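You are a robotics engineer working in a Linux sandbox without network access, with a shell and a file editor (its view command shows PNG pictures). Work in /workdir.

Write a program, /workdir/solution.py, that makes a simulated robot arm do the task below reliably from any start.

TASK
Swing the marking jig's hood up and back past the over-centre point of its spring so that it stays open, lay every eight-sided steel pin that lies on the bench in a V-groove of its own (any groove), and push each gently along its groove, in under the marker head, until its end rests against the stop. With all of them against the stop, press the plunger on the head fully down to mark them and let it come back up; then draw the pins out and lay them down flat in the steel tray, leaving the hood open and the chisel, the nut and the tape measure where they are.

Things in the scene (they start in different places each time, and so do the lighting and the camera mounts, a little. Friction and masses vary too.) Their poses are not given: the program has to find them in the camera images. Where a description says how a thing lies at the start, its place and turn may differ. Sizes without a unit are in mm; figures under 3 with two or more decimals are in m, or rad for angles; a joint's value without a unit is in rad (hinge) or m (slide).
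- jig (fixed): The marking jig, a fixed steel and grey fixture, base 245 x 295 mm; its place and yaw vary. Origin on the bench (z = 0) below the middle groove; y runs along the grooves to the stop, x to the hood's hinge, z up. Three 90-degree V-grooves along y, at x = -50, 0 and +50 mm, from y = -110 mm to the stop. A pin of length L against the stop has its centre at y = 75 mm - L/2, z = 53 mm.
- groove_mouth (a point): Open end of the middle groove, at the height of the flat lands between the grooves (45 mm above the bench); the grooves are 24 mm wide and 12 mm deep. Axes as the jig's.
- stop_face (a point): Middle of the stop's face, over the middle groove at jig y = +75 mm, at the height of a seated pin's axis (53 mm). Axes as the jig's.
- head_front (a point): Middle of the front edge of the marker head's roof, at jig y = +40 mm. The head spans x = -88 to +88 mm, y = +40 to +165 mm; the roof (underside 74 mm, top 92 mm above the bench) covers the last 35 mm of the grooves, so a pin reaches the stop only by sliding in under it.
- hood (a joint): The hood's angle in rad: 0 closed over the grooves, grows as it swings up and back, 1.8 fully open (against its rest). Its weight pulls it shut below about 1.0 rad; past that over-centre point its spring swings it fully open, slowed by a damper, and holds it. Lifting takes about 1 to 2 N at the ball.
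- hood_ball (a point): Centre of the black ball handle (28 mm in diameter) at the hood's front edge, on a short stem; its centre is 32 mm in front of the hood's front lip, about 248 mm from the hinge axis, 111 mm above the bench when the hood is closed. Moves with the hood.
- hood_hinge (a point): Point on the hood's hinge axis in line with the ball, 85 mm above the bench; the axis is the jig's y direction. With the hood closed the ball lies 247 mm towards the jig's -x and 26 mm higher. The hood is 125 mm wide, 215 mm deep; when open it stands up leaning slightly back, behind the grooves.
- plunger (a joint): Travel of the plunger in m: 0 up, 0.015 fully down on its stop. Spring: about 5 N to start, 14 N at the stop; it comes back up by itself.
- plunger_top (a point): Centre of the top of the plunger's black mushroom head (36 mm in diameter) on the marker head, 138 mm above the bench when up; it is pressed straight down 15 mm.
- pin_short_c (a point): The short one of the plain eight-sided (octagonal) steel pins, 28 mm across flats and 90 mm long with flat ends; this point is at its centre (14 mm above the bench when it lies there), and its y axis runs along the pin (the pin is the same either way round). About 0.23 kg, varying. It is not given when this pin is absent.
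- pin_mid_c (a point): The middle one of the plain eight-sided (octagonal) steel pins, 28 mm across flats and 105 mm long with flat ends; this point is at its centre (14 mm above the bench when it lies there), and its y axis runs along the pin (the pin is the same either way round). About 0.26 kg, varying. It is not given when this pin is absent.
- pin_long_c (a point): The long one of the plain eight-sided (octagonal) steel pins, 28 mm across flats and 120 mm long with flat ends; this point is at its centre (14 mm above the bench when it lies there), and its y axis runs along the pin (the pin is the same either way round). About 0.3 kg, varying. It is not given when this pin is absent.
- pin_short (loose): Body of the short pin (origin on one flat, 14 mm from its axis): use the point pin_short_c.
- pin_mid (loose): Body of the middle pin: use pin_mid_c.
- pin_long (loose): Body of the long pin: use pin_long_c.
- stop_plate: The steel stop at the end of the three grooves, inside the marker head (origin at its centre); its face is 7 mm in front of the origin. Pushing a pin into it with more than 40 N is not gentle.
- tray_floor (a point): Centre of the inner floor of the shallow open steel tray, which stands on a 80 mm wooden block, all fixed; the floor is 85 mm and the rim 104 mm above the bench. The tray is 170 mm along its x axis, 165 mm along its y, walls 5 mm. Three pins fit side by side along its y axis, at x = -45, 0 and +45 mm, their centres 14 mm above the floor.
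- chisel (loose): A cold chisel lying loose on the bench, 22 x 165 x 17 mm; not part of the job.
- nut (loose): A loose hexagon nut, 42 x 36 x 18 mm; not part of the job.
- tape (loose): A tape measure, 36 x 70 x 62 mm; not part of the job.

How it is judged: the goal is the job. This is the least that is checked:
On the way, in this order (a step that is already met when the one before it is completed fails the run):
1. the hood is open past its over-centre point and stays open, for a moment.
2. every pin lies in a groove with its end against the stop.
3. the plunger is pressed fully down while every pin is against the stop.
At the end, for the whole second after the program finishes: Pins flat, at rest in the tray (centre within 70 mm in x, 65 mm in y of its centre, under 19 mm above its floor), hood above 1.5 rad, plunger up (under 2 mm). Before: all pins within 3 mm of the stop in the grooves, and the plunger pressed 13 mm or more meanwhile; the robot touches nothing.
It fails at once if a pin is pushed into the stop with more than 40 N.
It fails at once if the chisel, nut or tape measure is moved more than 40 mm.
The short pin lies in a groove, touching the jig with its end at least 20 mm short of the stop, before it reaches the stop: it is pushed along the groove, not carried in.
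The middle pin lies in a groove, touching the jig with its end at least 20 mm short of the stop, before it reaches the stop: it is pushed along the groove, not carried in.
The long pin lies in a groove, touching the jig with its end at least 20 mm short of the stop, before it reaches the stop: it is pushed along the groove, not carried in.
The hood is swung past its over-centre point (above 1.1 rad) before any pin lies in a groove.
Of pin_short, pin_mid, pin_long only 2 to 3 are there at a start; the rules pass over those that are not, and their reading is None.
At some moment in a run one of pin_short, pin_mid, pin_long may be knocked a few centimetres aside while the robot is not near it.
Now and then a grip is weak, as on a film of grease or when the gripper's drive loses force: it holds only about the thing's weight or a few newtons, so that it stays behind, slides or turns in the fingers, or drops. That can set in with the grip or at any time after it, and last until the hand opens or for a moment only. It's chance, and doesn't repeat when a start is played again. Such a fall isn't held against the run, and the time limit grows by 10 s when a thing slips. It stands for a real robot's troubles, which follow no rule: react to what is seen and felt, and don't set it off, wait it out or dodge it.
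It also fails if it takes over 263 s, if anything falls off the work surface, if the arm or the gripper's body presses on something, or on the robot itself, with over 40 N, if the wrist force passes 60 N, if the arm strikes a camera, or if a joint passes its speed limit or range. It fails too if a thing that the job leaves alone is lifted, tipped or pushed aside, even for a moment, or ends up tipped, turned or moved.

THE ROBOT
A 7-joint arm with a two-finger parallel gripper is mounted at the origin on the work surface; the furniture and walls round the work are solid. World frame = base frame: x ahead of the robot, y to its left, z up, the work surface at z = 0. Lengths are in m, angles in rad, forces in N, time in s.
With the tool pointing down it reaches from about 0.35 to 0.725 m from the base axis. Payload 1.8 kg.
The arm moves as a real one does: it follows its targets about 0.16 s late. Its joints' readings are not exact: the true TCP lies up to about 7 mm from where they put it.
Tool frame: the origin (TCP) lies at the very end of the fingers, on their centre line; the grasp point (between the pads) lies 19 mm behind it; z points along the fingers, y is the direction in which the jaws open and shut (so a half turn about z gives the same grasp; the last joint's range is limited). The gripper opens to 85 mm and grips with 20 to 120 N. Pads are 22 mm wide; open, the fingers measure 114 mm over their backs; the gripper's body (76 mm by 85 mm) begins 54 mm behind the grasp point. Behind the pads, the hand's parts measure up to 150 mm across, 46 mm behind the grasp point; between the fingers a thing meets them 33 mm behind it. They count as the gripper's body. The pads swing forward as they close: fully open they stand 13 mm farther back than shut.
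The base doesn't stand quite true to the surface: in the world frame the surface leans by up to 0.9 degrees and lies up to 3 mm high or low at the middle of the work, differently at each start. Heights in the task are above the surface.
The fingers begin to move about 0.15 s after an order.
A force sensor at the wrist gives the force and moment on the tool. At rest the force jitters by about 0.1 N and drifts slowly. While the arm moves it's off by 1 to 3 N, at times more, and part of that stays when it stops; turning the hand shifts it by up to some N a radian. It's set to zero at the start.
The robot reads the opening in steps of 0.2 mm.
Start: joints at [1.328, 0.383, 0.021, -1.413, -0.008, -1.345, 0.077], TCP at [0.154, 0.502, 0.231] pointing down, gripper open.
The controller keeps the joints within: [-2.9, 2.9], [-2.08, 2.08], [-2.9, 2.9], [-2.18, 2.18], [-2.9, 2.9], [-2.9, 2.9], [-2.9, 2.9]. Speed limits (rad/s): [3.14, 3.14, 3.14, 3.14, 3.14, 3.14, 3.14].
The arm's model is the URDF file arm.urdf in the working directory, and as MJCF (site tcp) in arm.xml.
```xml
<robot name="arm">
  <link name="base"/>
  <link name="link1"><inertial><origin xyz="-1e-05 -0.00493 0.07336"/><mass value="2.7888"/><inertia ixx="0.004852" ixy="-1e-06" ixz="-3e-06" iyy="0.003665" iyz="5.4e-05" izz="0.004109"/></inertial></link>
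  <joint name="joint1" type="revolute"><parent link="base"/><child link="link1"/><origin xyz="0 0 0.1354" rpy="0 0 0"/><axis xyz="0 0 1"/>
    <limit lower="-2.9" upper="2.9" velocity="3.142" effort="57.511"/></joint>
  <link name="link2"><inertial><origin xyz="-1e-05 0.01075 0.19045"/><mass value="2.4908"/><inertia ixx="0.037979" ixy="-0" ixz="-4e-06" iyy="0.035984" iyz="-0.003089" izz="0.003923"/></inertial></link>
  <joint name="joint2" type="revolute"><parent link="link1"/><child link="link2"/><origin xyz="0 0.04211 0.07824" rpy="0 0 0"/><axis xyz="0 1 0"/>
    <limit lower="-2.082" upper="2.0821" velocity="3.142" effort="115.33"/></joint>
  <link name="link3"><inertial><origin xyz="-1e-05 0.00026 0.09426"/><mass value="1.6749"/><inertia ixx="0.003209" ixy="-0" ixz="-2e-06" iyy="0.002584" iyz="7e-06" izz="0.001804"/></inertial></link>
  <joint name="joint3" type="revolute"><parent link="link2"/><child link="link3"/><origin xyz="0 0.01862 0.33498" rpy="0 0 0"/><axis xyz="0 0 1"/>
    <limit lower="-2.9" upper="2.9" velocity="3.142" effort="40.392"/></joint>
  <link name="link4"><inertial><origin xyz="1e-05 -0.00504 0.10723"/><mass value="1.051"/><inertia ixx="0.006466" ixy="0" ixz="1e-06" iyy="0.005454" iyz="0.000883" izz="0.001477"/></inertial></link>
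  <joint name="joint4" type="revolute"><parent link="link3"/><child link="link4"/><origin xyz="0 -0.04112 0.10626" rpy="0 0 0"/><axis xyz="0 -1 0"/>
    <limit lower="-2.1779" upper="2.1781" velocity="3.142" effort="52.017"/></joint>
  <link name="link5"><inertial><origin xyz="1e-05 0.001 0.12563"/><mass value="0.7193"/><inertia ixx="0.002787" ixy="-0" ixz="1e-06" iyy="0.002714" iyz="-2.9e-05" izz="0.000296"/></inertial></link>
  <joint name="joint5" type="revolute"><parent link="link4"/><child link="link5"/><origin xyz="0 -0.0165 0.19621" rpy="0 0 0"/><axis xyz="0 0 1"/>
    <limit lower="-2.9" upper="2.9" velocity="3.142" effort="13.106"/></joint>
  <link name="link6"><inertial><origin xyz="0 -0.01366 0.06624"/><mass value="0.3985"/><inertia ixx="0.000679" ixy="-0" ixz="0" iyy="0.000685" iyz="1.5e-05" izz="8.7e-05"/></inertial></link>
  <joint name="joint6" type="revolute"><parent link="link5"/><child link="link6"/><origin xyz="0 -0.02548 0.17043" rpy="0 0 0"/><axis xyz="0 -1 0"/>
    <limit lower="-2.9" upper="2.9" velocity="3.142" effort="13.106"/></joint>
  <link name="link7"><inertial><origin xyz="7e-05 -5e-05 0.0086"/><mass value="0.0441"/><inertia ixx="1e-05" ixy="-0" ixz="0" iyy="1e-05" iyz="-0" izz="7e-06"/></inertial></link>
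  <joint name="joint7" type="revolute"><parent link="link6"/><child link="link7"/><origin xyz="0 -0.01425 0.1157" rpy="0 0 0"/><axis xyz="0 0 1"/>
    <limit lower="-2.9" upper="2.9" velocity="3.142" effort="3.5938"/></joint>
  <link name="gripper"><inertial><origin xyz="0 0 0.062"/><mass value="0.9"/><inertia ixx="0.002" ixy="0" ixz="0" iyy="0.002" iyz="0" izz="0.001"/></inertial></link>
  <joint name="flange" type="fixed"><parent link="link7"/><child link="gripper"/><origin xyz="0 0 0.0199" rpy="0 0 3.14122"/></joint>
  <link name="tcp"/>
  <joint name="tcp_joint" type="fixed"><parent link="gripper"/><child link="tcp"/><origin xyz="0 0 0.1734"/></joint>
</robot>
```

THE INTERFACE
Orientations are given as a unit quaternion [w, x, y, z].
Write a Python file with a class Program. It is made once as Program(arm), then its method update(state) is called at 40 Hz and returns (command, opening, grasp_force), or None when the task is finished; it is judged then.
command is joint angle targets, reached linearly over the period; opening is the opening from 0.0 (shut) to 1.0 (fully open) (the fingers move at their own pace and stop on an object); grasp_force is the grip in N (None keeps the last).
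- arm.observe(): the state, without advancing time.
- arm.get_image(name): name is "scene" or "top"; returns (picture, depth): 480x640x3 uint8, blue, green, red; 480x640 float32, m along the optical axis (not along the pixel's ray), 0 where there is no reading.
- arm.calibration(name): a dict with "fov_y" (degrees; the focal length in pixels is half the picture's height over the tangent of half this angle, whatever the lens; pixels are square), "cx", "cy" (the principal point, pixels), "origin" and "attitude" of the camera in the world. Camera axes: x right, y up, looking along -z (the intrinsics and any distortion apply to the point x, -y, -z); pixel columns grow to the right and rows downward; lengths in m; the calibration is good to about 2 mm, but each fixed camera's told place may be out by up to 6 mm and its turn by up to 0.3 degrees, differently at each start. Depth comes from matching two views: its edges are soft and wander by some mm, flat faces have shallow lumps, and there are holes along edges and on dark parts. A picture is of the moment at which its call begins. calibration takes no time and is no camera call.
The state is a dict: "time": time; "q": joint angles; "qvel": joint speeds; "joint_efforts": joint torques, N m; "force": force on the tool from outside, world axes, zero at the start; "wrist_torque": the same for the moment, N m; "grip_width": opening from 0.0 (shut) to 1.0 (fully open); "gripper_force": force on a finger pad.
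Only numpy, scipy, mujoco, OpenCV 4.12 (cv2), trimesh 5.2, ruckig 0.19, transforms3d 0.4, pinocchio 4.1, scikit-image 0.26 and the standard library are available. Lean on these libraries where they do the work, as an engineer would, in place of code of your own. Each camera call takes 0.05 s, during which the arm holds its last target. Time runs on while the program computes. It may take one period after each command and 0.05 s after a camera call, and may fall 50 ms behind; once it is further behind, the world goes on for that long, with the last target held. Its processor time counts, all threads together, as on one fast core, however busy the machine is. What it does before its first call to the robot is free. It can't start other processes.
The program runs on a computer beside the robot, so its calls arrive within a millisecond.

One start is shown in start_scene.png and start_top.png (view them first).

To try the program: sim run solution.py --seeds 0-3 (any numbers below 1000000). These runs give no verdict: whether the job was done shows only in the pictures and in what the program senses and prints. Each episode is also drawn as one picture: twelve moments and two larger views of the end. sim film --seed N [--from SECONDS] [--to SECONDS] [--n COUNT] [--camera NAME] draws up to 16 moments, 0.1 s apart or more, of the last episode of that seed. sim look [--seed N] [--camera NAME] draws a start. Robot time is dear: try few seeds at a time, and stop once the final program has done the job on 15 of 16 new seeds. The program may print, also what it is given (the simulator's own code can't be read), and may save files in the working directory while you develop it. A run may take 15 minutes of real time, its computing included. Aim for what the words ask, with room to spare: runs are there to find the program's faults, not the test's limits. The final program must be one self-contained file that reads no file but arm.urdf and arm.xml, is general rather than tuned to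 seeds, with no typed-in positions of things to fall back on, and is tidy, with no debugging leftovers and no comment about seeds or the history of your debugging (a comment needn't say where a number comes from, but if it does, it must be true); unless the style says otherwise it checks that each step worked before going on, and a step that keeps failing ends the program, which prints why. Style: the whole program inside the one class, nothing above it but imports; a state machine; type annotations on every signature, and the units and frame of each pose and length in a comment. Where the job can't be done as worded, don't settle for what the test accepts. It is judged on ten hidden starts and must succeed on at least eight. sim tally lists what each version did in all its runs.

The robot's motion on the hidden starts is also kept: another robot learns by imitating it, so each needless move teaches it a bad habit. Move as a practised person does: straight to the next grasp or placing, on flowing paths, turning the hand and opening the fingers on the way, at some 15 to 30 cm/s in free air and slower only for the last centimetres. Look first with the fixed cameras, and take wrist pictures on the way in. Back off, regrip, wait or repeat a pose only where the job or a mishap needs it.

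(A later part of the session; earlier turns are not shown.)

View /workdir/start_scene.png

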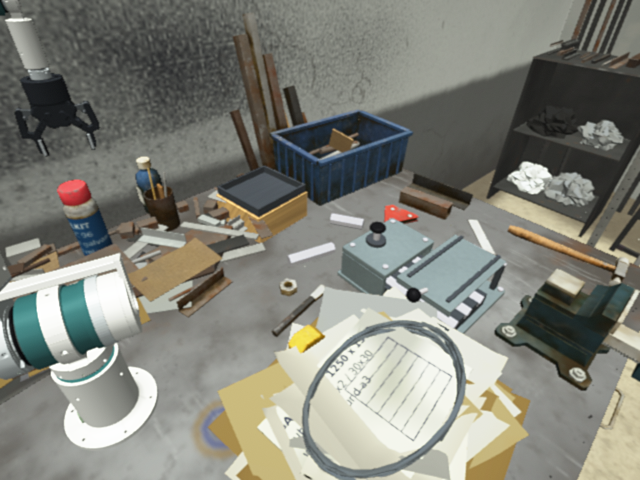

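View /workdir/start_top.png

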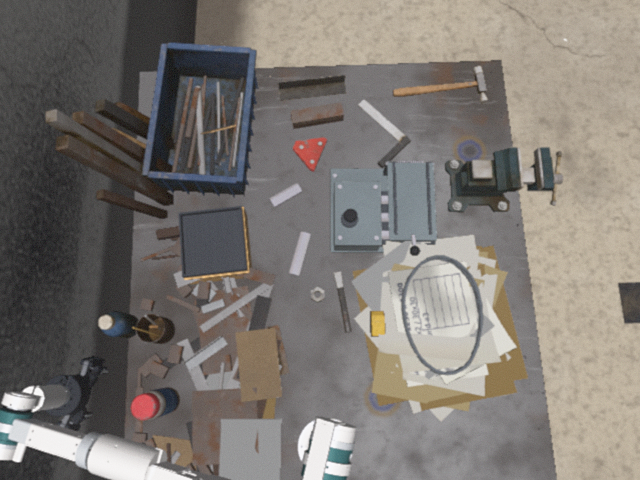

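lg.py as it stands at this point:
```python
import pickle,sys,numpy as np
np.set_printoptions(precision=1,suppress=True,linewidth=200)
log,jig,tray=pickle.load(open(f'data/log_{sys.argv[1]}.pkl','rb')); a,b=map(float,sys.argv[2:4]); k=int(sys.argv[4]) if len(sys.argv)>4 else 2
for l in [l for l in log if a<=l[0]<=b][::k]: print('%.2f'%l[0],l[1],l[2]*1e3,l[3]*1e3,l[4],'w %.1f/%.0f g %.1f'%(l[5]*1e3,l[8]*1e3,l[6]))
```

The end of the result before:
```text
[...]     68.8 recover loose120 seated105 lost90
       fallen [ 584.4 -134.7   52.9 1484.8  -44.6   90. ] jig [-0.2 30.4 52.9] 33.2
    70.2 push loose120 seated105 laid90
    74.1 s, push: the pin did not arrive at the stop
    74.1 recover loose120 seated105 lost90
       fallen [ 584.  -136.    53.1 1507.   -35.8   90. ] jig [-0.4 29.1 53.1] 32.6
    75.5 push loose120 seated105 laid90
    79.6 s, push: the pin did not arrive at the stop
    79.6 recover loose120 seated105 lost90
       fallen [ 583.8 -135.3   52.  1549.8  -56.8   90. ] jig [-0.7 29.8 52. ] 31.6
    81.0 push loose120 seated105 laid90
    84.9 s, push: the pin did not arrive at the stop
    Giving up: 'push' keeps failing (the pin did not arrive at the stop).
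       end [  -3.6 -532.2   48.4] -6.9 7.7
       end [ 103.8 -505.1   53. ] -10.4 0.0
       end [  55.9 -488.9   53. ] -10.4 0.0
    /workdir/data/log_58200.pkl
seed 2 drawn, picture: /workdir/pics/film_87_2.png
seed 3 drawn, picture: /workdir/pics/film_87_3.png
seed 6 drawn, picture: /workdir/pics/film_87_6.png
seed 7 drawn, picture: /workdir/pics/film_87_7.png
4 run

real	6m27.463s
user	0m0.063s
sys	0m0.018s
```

```bash
cd /workdir; python lg.py 57849 32 36 4; echo; python lg.py 58200 16 20.7 5;  sim film --seed 7 --from 31 --to 37 --n 4 --camera top
```

View /workdir/pics/film_87_7.png

```text
32.00 push [ 626.4 -248.8   52.7] [  625.4  -282.     53.  -1605.1     0.      0. ] [-1.7 -4.1  0.6] w 36.0/36 g 0.0
32.10 push [ 625.9 -260.7   52.8] [  625.4  -282.     53.  -1605.1     0.      0. ] [-0.5 -3.8  0.8] w 36.0/36 g 0.0
32.20 push [ 625.3 -272.3   52.8] [  625.4  -282.     53.  -1605.1     0.      0. ] [-2.  -4.1  0.3] w 36.0/0 g 0.0
32.30 push [ 623.4 -283.9   53. ] [  625.4  -282.     53.  -1605.1     0.      0. ] [-2.9 -7.   0.9] w 36.0/0 g 0.0
32.50 push [ 625.9 -281.    53. ] [  625.4  -282.     53.  -1605.1     0.      0. ] [-1.  -4.7  0.4] w 15.2/0 g 0.0
32.60 push [ 626.6 -279.5   53. ] [  625.4  -280.8    53.  -1605.1     0.      0. ] [-1.2 -4.   0.2] w 2.2/0 g 0.0
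32.70 push [ 626.  -281.    53.1] [  625.6  -276.3    53.  -1605.1     0.      0. ] [-1.  -5.  -0.2] w 1.8/0 g 0.0
32.80 push [ 625.7 -281.5   53. ] [  625.7  -271.8    53.  -1605.1     0.      0. ] [-0.7 -4.4 -0.6] w 1.8/0 g 0.0
32.90 push [ 625.5 -281.5   52.8] [  625.9  -267.3    53.  -1605.1     0.      0. ] [-0.9 -4.  -0.5] w 1.8/0 g 0.0
33.00 push [ 625.1 -282.2   52.2] [  626.   -262.8    53.  -1605.1     0.      0. ] [-1.1 -4.1  0.5] w 1.8/0 g 0.0
33.10 push [ 624.9 -276.5   50.6] [  626.2  -258.3    53.  -1605.1     0.      0. ] [-0.8 -4.3  0.1] w 1.8/0 g 0.0
33.20 push [ 625.5 -271.4   51.5] [  626.4  -253.7    53.  -1605.1     0.      0. ] [-1.7 -5.1  0.3] w 1.8/0 g 0.5
33.30 push [ 625.9 -265.7   52. ] [  626.5  -249.2    53.  -1605.1     0.      0. ] [-1.6 -4.7  0.5] w 1.8/0 g 0.1
33.40 push [ 626.  -261.4   52.6] [  626.7  -244.7    53.  -1605.1     0.      0. ] [-1.6 -4.8 -0.3] w 1.8/0 g 0.1
33.50 push [ 626.1 -256.8   52.9] [  626.8  -240.2    53.  -1605.1     0.      0. ] [-1.7 -4.1  0. ] w 1.8/0 g 0.2
33.60 push [ 626.4 -251.8   52.9] [  627.   -235.7    53.  -1605.1     0.      0. ] [-1.7 -5.3  0.2] w 1.8/0 g 0.2
33.70 push [ 626.6 -247.3   53. ] [  627.1  -231.2    53.  -1605.1     0.      0. ] [-1.6 -5.  -0.1] w 1.8/0 g 0.2
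33.80 push [ 626.8 -242.6   53. ] [  627.3  -227.5    53.  -1605.1     0.      0. ] [-0.6 -4.4 -0.3] w 1.8/0 g 0.2
33.90 push [ 627.  -238.1   53.1] [  627.3  -225.6    53.  -1605.1     0.      0. ] [-0.5 -4.7  0.4] w 1.8/0 g 0.2
34.00 push [ 627.2 -233.6   53.1] [  627.4  -223.8    53.  -1605.1     0.      0. ] [-1.3 -4.4  0.4] w 1.8/0 g 0.2
34.10 push [ 627.3 -229.7   53.1] [  627.4  -222.     53.  -1605.1     0.      0. ] [-0.9 -5.1 -0. ] w 1.8/0 g 0.2
34.20 push [ 627.4 -227.    53.1] [  627.5  -220.2    53.  -1605.1     0.      0. ] [-1.1 -5.6 -0.4] w 1.8/0 g 0.2
34.30 push [ 627.5 -225.1   53.1] [  627.6  -218.4    53.  -1605.1     0.      0. ] [-0.8 -5.1 -0.8] w 1.8/0 g 0.2
34.40 push [ 627.5 -223.2   53.1] [  627.6  -216.6    53.  -1605.1     0.      0. ] [-0.4 -4.8 -0.1] w 1.8/0 g 0.2
34.50 push [ 627.5 -221.5   53.1] [  627.7  -214.8    53.  -1605.1     0.      0. ] [-1.  -5.3 -0.3] w 1.8/0 g 0.2
34.60 push [ 627.6 -219.6   53.1] [  627.8  -213.     53.  -1605.1     0.      0. ] [-0.6 -5.2 -0.4] w 1.8/0 g 0.2
34.70 push [ 627.6 -217.8   53.1] [  627.8  -211.2    53.  -1605.1     0.      0. ] [-0.4 -4.6  0.2] w 1.8/0 g 0.2
34.80 push [ 627.5 -217.7   53.2] [  627.9  -209.4    53.  -1605.1     0.      0. ] [-0.4 -6.3 -0.8] w 1.8/0 g 0.8
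34.90 push [ 627.3 -217.7   53.6] [  627.9  -207.6    53.  -1605.1     0.      0. ] [ 0.1 -6.6 -0.5] w 1.8/0 g 1.0
35.00 push [ 627.  -217.7   53.9] [  628.   -206.2    53.  -1605.1     0.      0. ] [ 0.1 -8.1 -0.4] w 1.8/0 g 1.7
35.10 push [ 626.3 -217.8   54.4] [  628.   -206.2    53.  -1605.1     0.      0. ] [ 1.5 -8.1  0.6] w 1.8/0 g 1.7
35.20 push [ 625.8 -217.7   54.8] [  628.   -206.2    53.  -1605.1     0.      0. ] [ 1.2 -9.2  0.5] w 1.8/0 g 2.3
35.30 push [ 625.7 -217.7   54.9] [  628.   -206.2    53.  -1605.1     0.      0. ] [ 1.4 -9.8  0.4] w 1.8/0 g 2.8
35.40 push [ 625.6 -217.8   55. ] [  628.   -206.2    53.  -1605.1     0.      0. ] [  1.3 -10.4   0.2] w 1.8/0 g 2.9
35.50 push [ 625.5 -217.8   55.1] [  627.9  -207.7    53.3 -1605.1     0.      0. ] [  1.4 -10.3   0.3] w 1.8/0 g 2.9
35.60 push [ 625.5 -217.8   55.1] [  627.7  -213.8    54.5 -1605.1     0.      0. ] [  1.5 -10.4   0.4] w 1.8/0 g 3.0
35.70 push [ 625.5 -217.8   55.1] [  627.5  -219.8    55.8 -1605.1     0.      0. ] [  1.3 -10.5   0.3] w 1.8/0 g 3.0
35.80 push [ 625.6 -217.8   55.1] [  627.3  -225.8    57.  -1605.1     0.      0. ] [  1.3 -10.5   0.1] w 1.8/0 g 3.0
35.90 recover [ 625.1 -217.8   55.5] [  627.3  -225.8    63.  -1605.1     0.      0. ] [ 0.8 -8.6  0.1] w 1.8/0 g 2.2
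36.00 recover [ 624.5 -217.9   56.7] [  627.3  -225.8    69.  -1605.1     0.      0. ] [-1.9 -7.1 -1.6] w 1.8/0 g 1.2

16.00 lay [ 529.2 -195.2   47.2] [  529.4  -194.3    47.6 -1654.1     0.      0. ] [-4.   0.4  1.3] w 30.4/36 g 0.0
16.12 push [ 529.3 -195.7   46.9] [  528.8  -201.     50.6 -1654.1     0.      0. ] [-2.8 -1.7 -0.5] w 36.0/36 g 0.0
16.25 push [ 529.1 -195.6   46.9] [  528.1  -209.3    53.  -1654.1     0.      0. ] [-2.9 -1.6 -0.7] w 36.0/36 g 0.0
16.38 push [ 527.8 -195.5   46.9] [  526.9  -224.6    53.  -1654.1     0.      0. ] [-3.1 -1.1 -0.6] w 36.0/36 g 0.0
16.50 push [ 526.1 -202.    49.7] [  525.6  -239.8    53.  -1654.1     0.      0. ] [-2.4 -1.1  0.3] w 36.0/36 g 0.0
16.62 push [ 526.9 -213.7   52.7] [  524.3  -255.1    53.  -1654.1     0.      0. ] [-2.3 -1.1 -0.2] w 36.0/36 g 0.0
16.75 push [ 526.  -228.    53.1] [  523.   -270.3    53.  -1654.1     0.      0. ] [-2.1 -1.5 -1.2] w 36.0/36 g 0.0
16.88 push [ 524.8 -243.2   53.1] [  522.5  -276.5    53.  -1654.1     0.      0. ] [-2.6 -2.8 -0.3] w 36.0/36 g 0.0
17.00 push [ 523.6 -258.3   53. ] [  522.5  -276.5    53.  -1654.1     0.      0. ] [-3.  -2.2 -0.2] w 36.0/36 g 0.0
17.12 push [ 523.  -271.    52.9] [  522.5  -276.5    53.  -1654.1     0.      0. ] [-2.6 -1.2  0.1] w 36.0/0 g 0.0
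17.35 push [ 522.7 -276.5   52.9] [  522.5  -276.5    53.  -1654.1     0.      0. ] [-2.8 -1.9 -0.1] w 19.0/0 g 0.0
17.48 push [ 524.4 -273.1   52.7] [  522.6  -275.3    53.  -1654.1     0.      0. ] [-2.8 -1.4 -1. ] w 2.2/0 g 0.0
17.60 push [ 523.2 -275.4   52.8] [  523.1  -269.7    53.  -1654.1     0.      0. ] [-2.7 -1.6 -0.6] w 1.8/0 g 0.0
17.73 push [ 523.5 -274.6   52.8] [  523.6  -264.1    53.  -1654.1     0.      0. ] [-3.  -1.7 -0.6] w 1.8/0 g 0.0
17.85 push [ 524.1 -273.6   52.8] [  524.   -258.6    53.  -1654.1     0.      0. ] [-3.1 -1.9 -0.8] w 1.8/0 g 0.0
17.98 push [ 523.9 -269.1   51.4] [  524.5  -253.     53.  -1654.1     0.      0. ] [-2.1 -1.9 -0.4] w 1.8/0 g 0.0
18.10 push [ 524.  -264.    51.9] [  525.   -247.4    53.  -1654.1     0.      0. ] [-2.3 -1.8 -1.5] w 1.8/0 g 0.4
18.23 push [ 524.  -258.9   52.5] [  525.4  -241.8    53.  -1654.1     0.      0. ] [-2.  -2.9 -0.1] w 1.8/0 g 0.4
18.35 push [ 524.3 -253.1   52.8] [  525.9  -236.2    53.  -1654.1     0.      0. ] [-3.  -2.3 -0.8] w 1.8/0 g 0.4
18.48 push [ 524.9 -247.    52.9] [  526.4  -230.6    53.  -1654.1     0.      0. ] [-3.4 -2.3 -0.6] w 1.8/0 g 0.4
18.60 push [ 525.4 -241.    53. ] [  526.8  -225.     53.  -1654.1     0.      0. ] [-2.6 -2.6 -1.5] w 1.8/0 g 0.3
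18.73 push [ 525.9 -235.2   53. ] [  527.1  -221.3    53.  -1654.1     0.      0. ] [-3.  -2.5 -0.8] w 1.8/0 g 0.3
18.85 push [ 526.4 -229.6   53. ] [  527.3  -219.1    53.  -1654.1     0.      0. ] [-1.7 -2.4  0.2] w 1.8/0 g 0.3
18.98 push [ 526.9 -224.6   53. ] [  527.5  -216.9    53.  -1654.1     0.      0. ] [-3.  -2.2 -1. ] w 1.8/0 g 0.3
19.10 push [ 527.3 -220.9   53. ] [  527.7  -214.6    53.  -1654.1     0.      0. ] [-1.8 -2.8 -0.9] w 1.8/0 g 0.3
19.23 push [ 527.5 -218.5   53. ] [  527.9  -212.4    53.  -1654.1     0.      0. ] [-2.6 -2.6 -1.1] w 1.8/0 g 0.3
19.35 push [ 527.6 -216.7   53. ] [  528.1  -210.2    53.  -1654.1     0.      0. ] [-2.6 -2.7 -0.5] w 1.8/0 g 0.2
19.48 push [ 527.3 -216.7   53.2] [  528.3  -207.9    53.  -1654.1     0.      0. ] [-1.8 -3.  -1.2] w 1.8/0 g 0.6
19.60 push [ 526.8 -216.7   53.5] [  528.4  -205.7    53.  -1654.1     0.      0. ] [-1.8 -3.8 -1.4] w 1.8/0 g 1.0
19.73 push [ 526.3 -216.6   53.9] [  528.6  -203.4    53.  -1654.1     0.      0. ] [-1.2 -5.3 -1.1] w 1.8/0 g 1.8
19.85 push [ 525.6 -216.6   54.6] [  528.8  -201.2    53.  -1654.1     0.      0. ] [-0.8 -6.1 -1. ] w 1.8/0 g 2.2
19.98 push [ 525.4 -216.6   54.9] [  529.   -199.     53.  -1654.1     0.      0. ] [-1.2 -8.4 -1. ] w 1.8/0 g 3.3
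20.10 push [ 525.2 -216.6   55.2] [  529.2  -196.7    53.  -1654.1     0.      0. ] [-1.6 -9.5 -0.6] w 1.8/0 g 3.9
20.23 push [ 524.9 -216.6   55.5] [  529.4  -194.5    53.  -1654.1     0.      0. ] [ -1.1 -10.5  -0.6] w 1.8/0 g 4.6
20.35 push [ 524.7 -216.6   55.8] [  527.2  -220.8    55.  -1654.1     0.      0. ] [ -2.  -11.9  -0.8] w 1.8/0 g 5.2
20.48 push [ 524.6 -216.6   55.5] [  526.7  -225.9    64.4 -1654.1     0.      0. ] [-2.3 -5.9 -0.4] w 1.8/0 g 2.0
20.60 push [ 525.  -216.6   55.3] [  526.5  -228.8    83.  -1654.1     0.      0. ] [-2.7 -4.4 -1.6] w 1.8/0 g 1.2
picture: /workdir/pics/part_4_7.png
```

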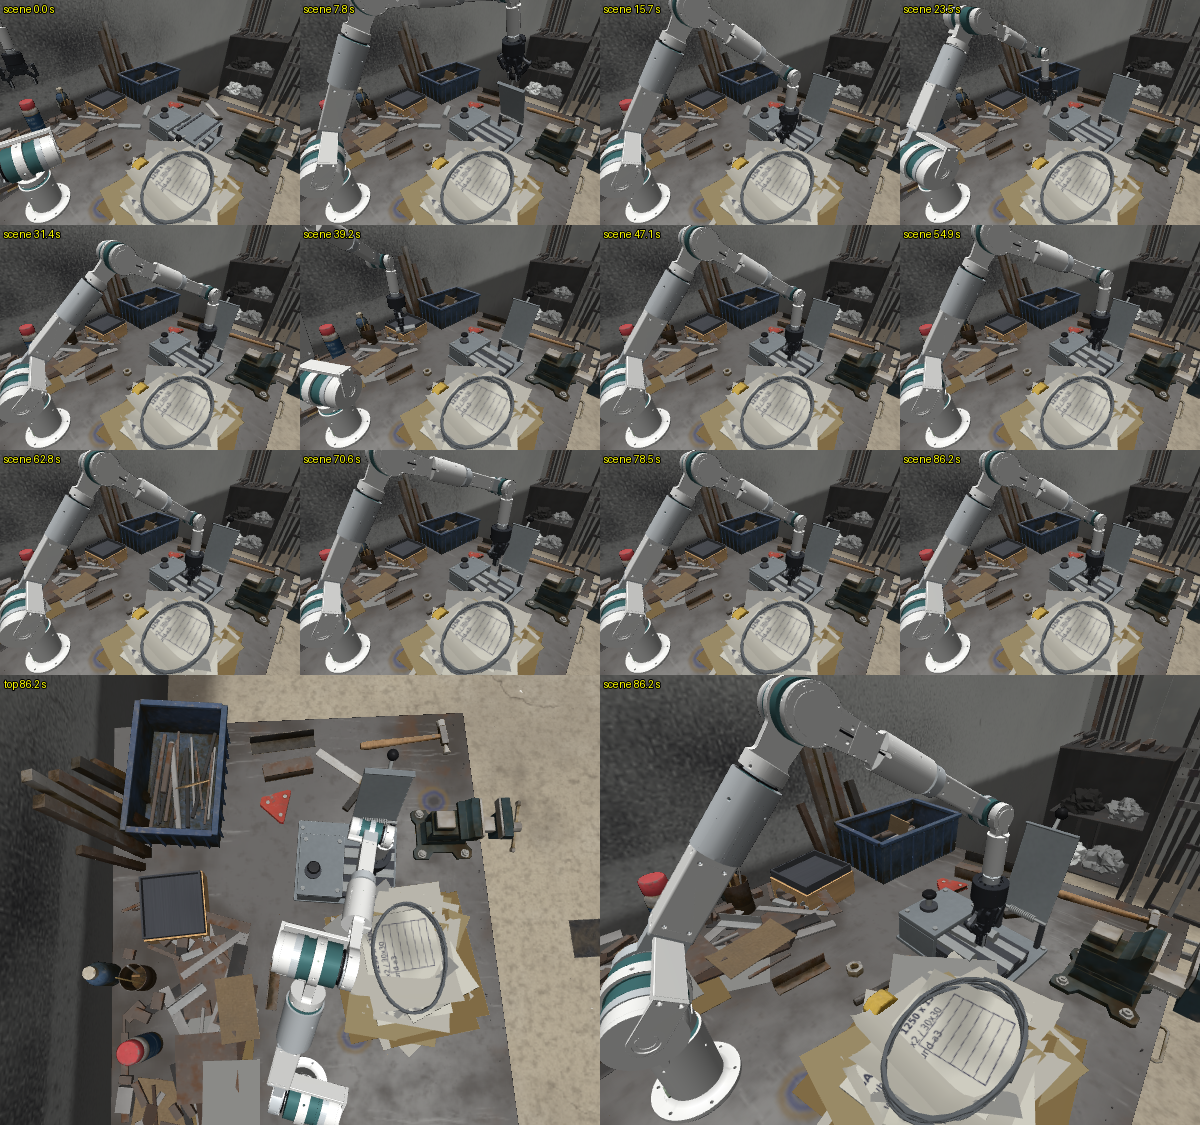

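View /workdir/pics/part_4_7.png

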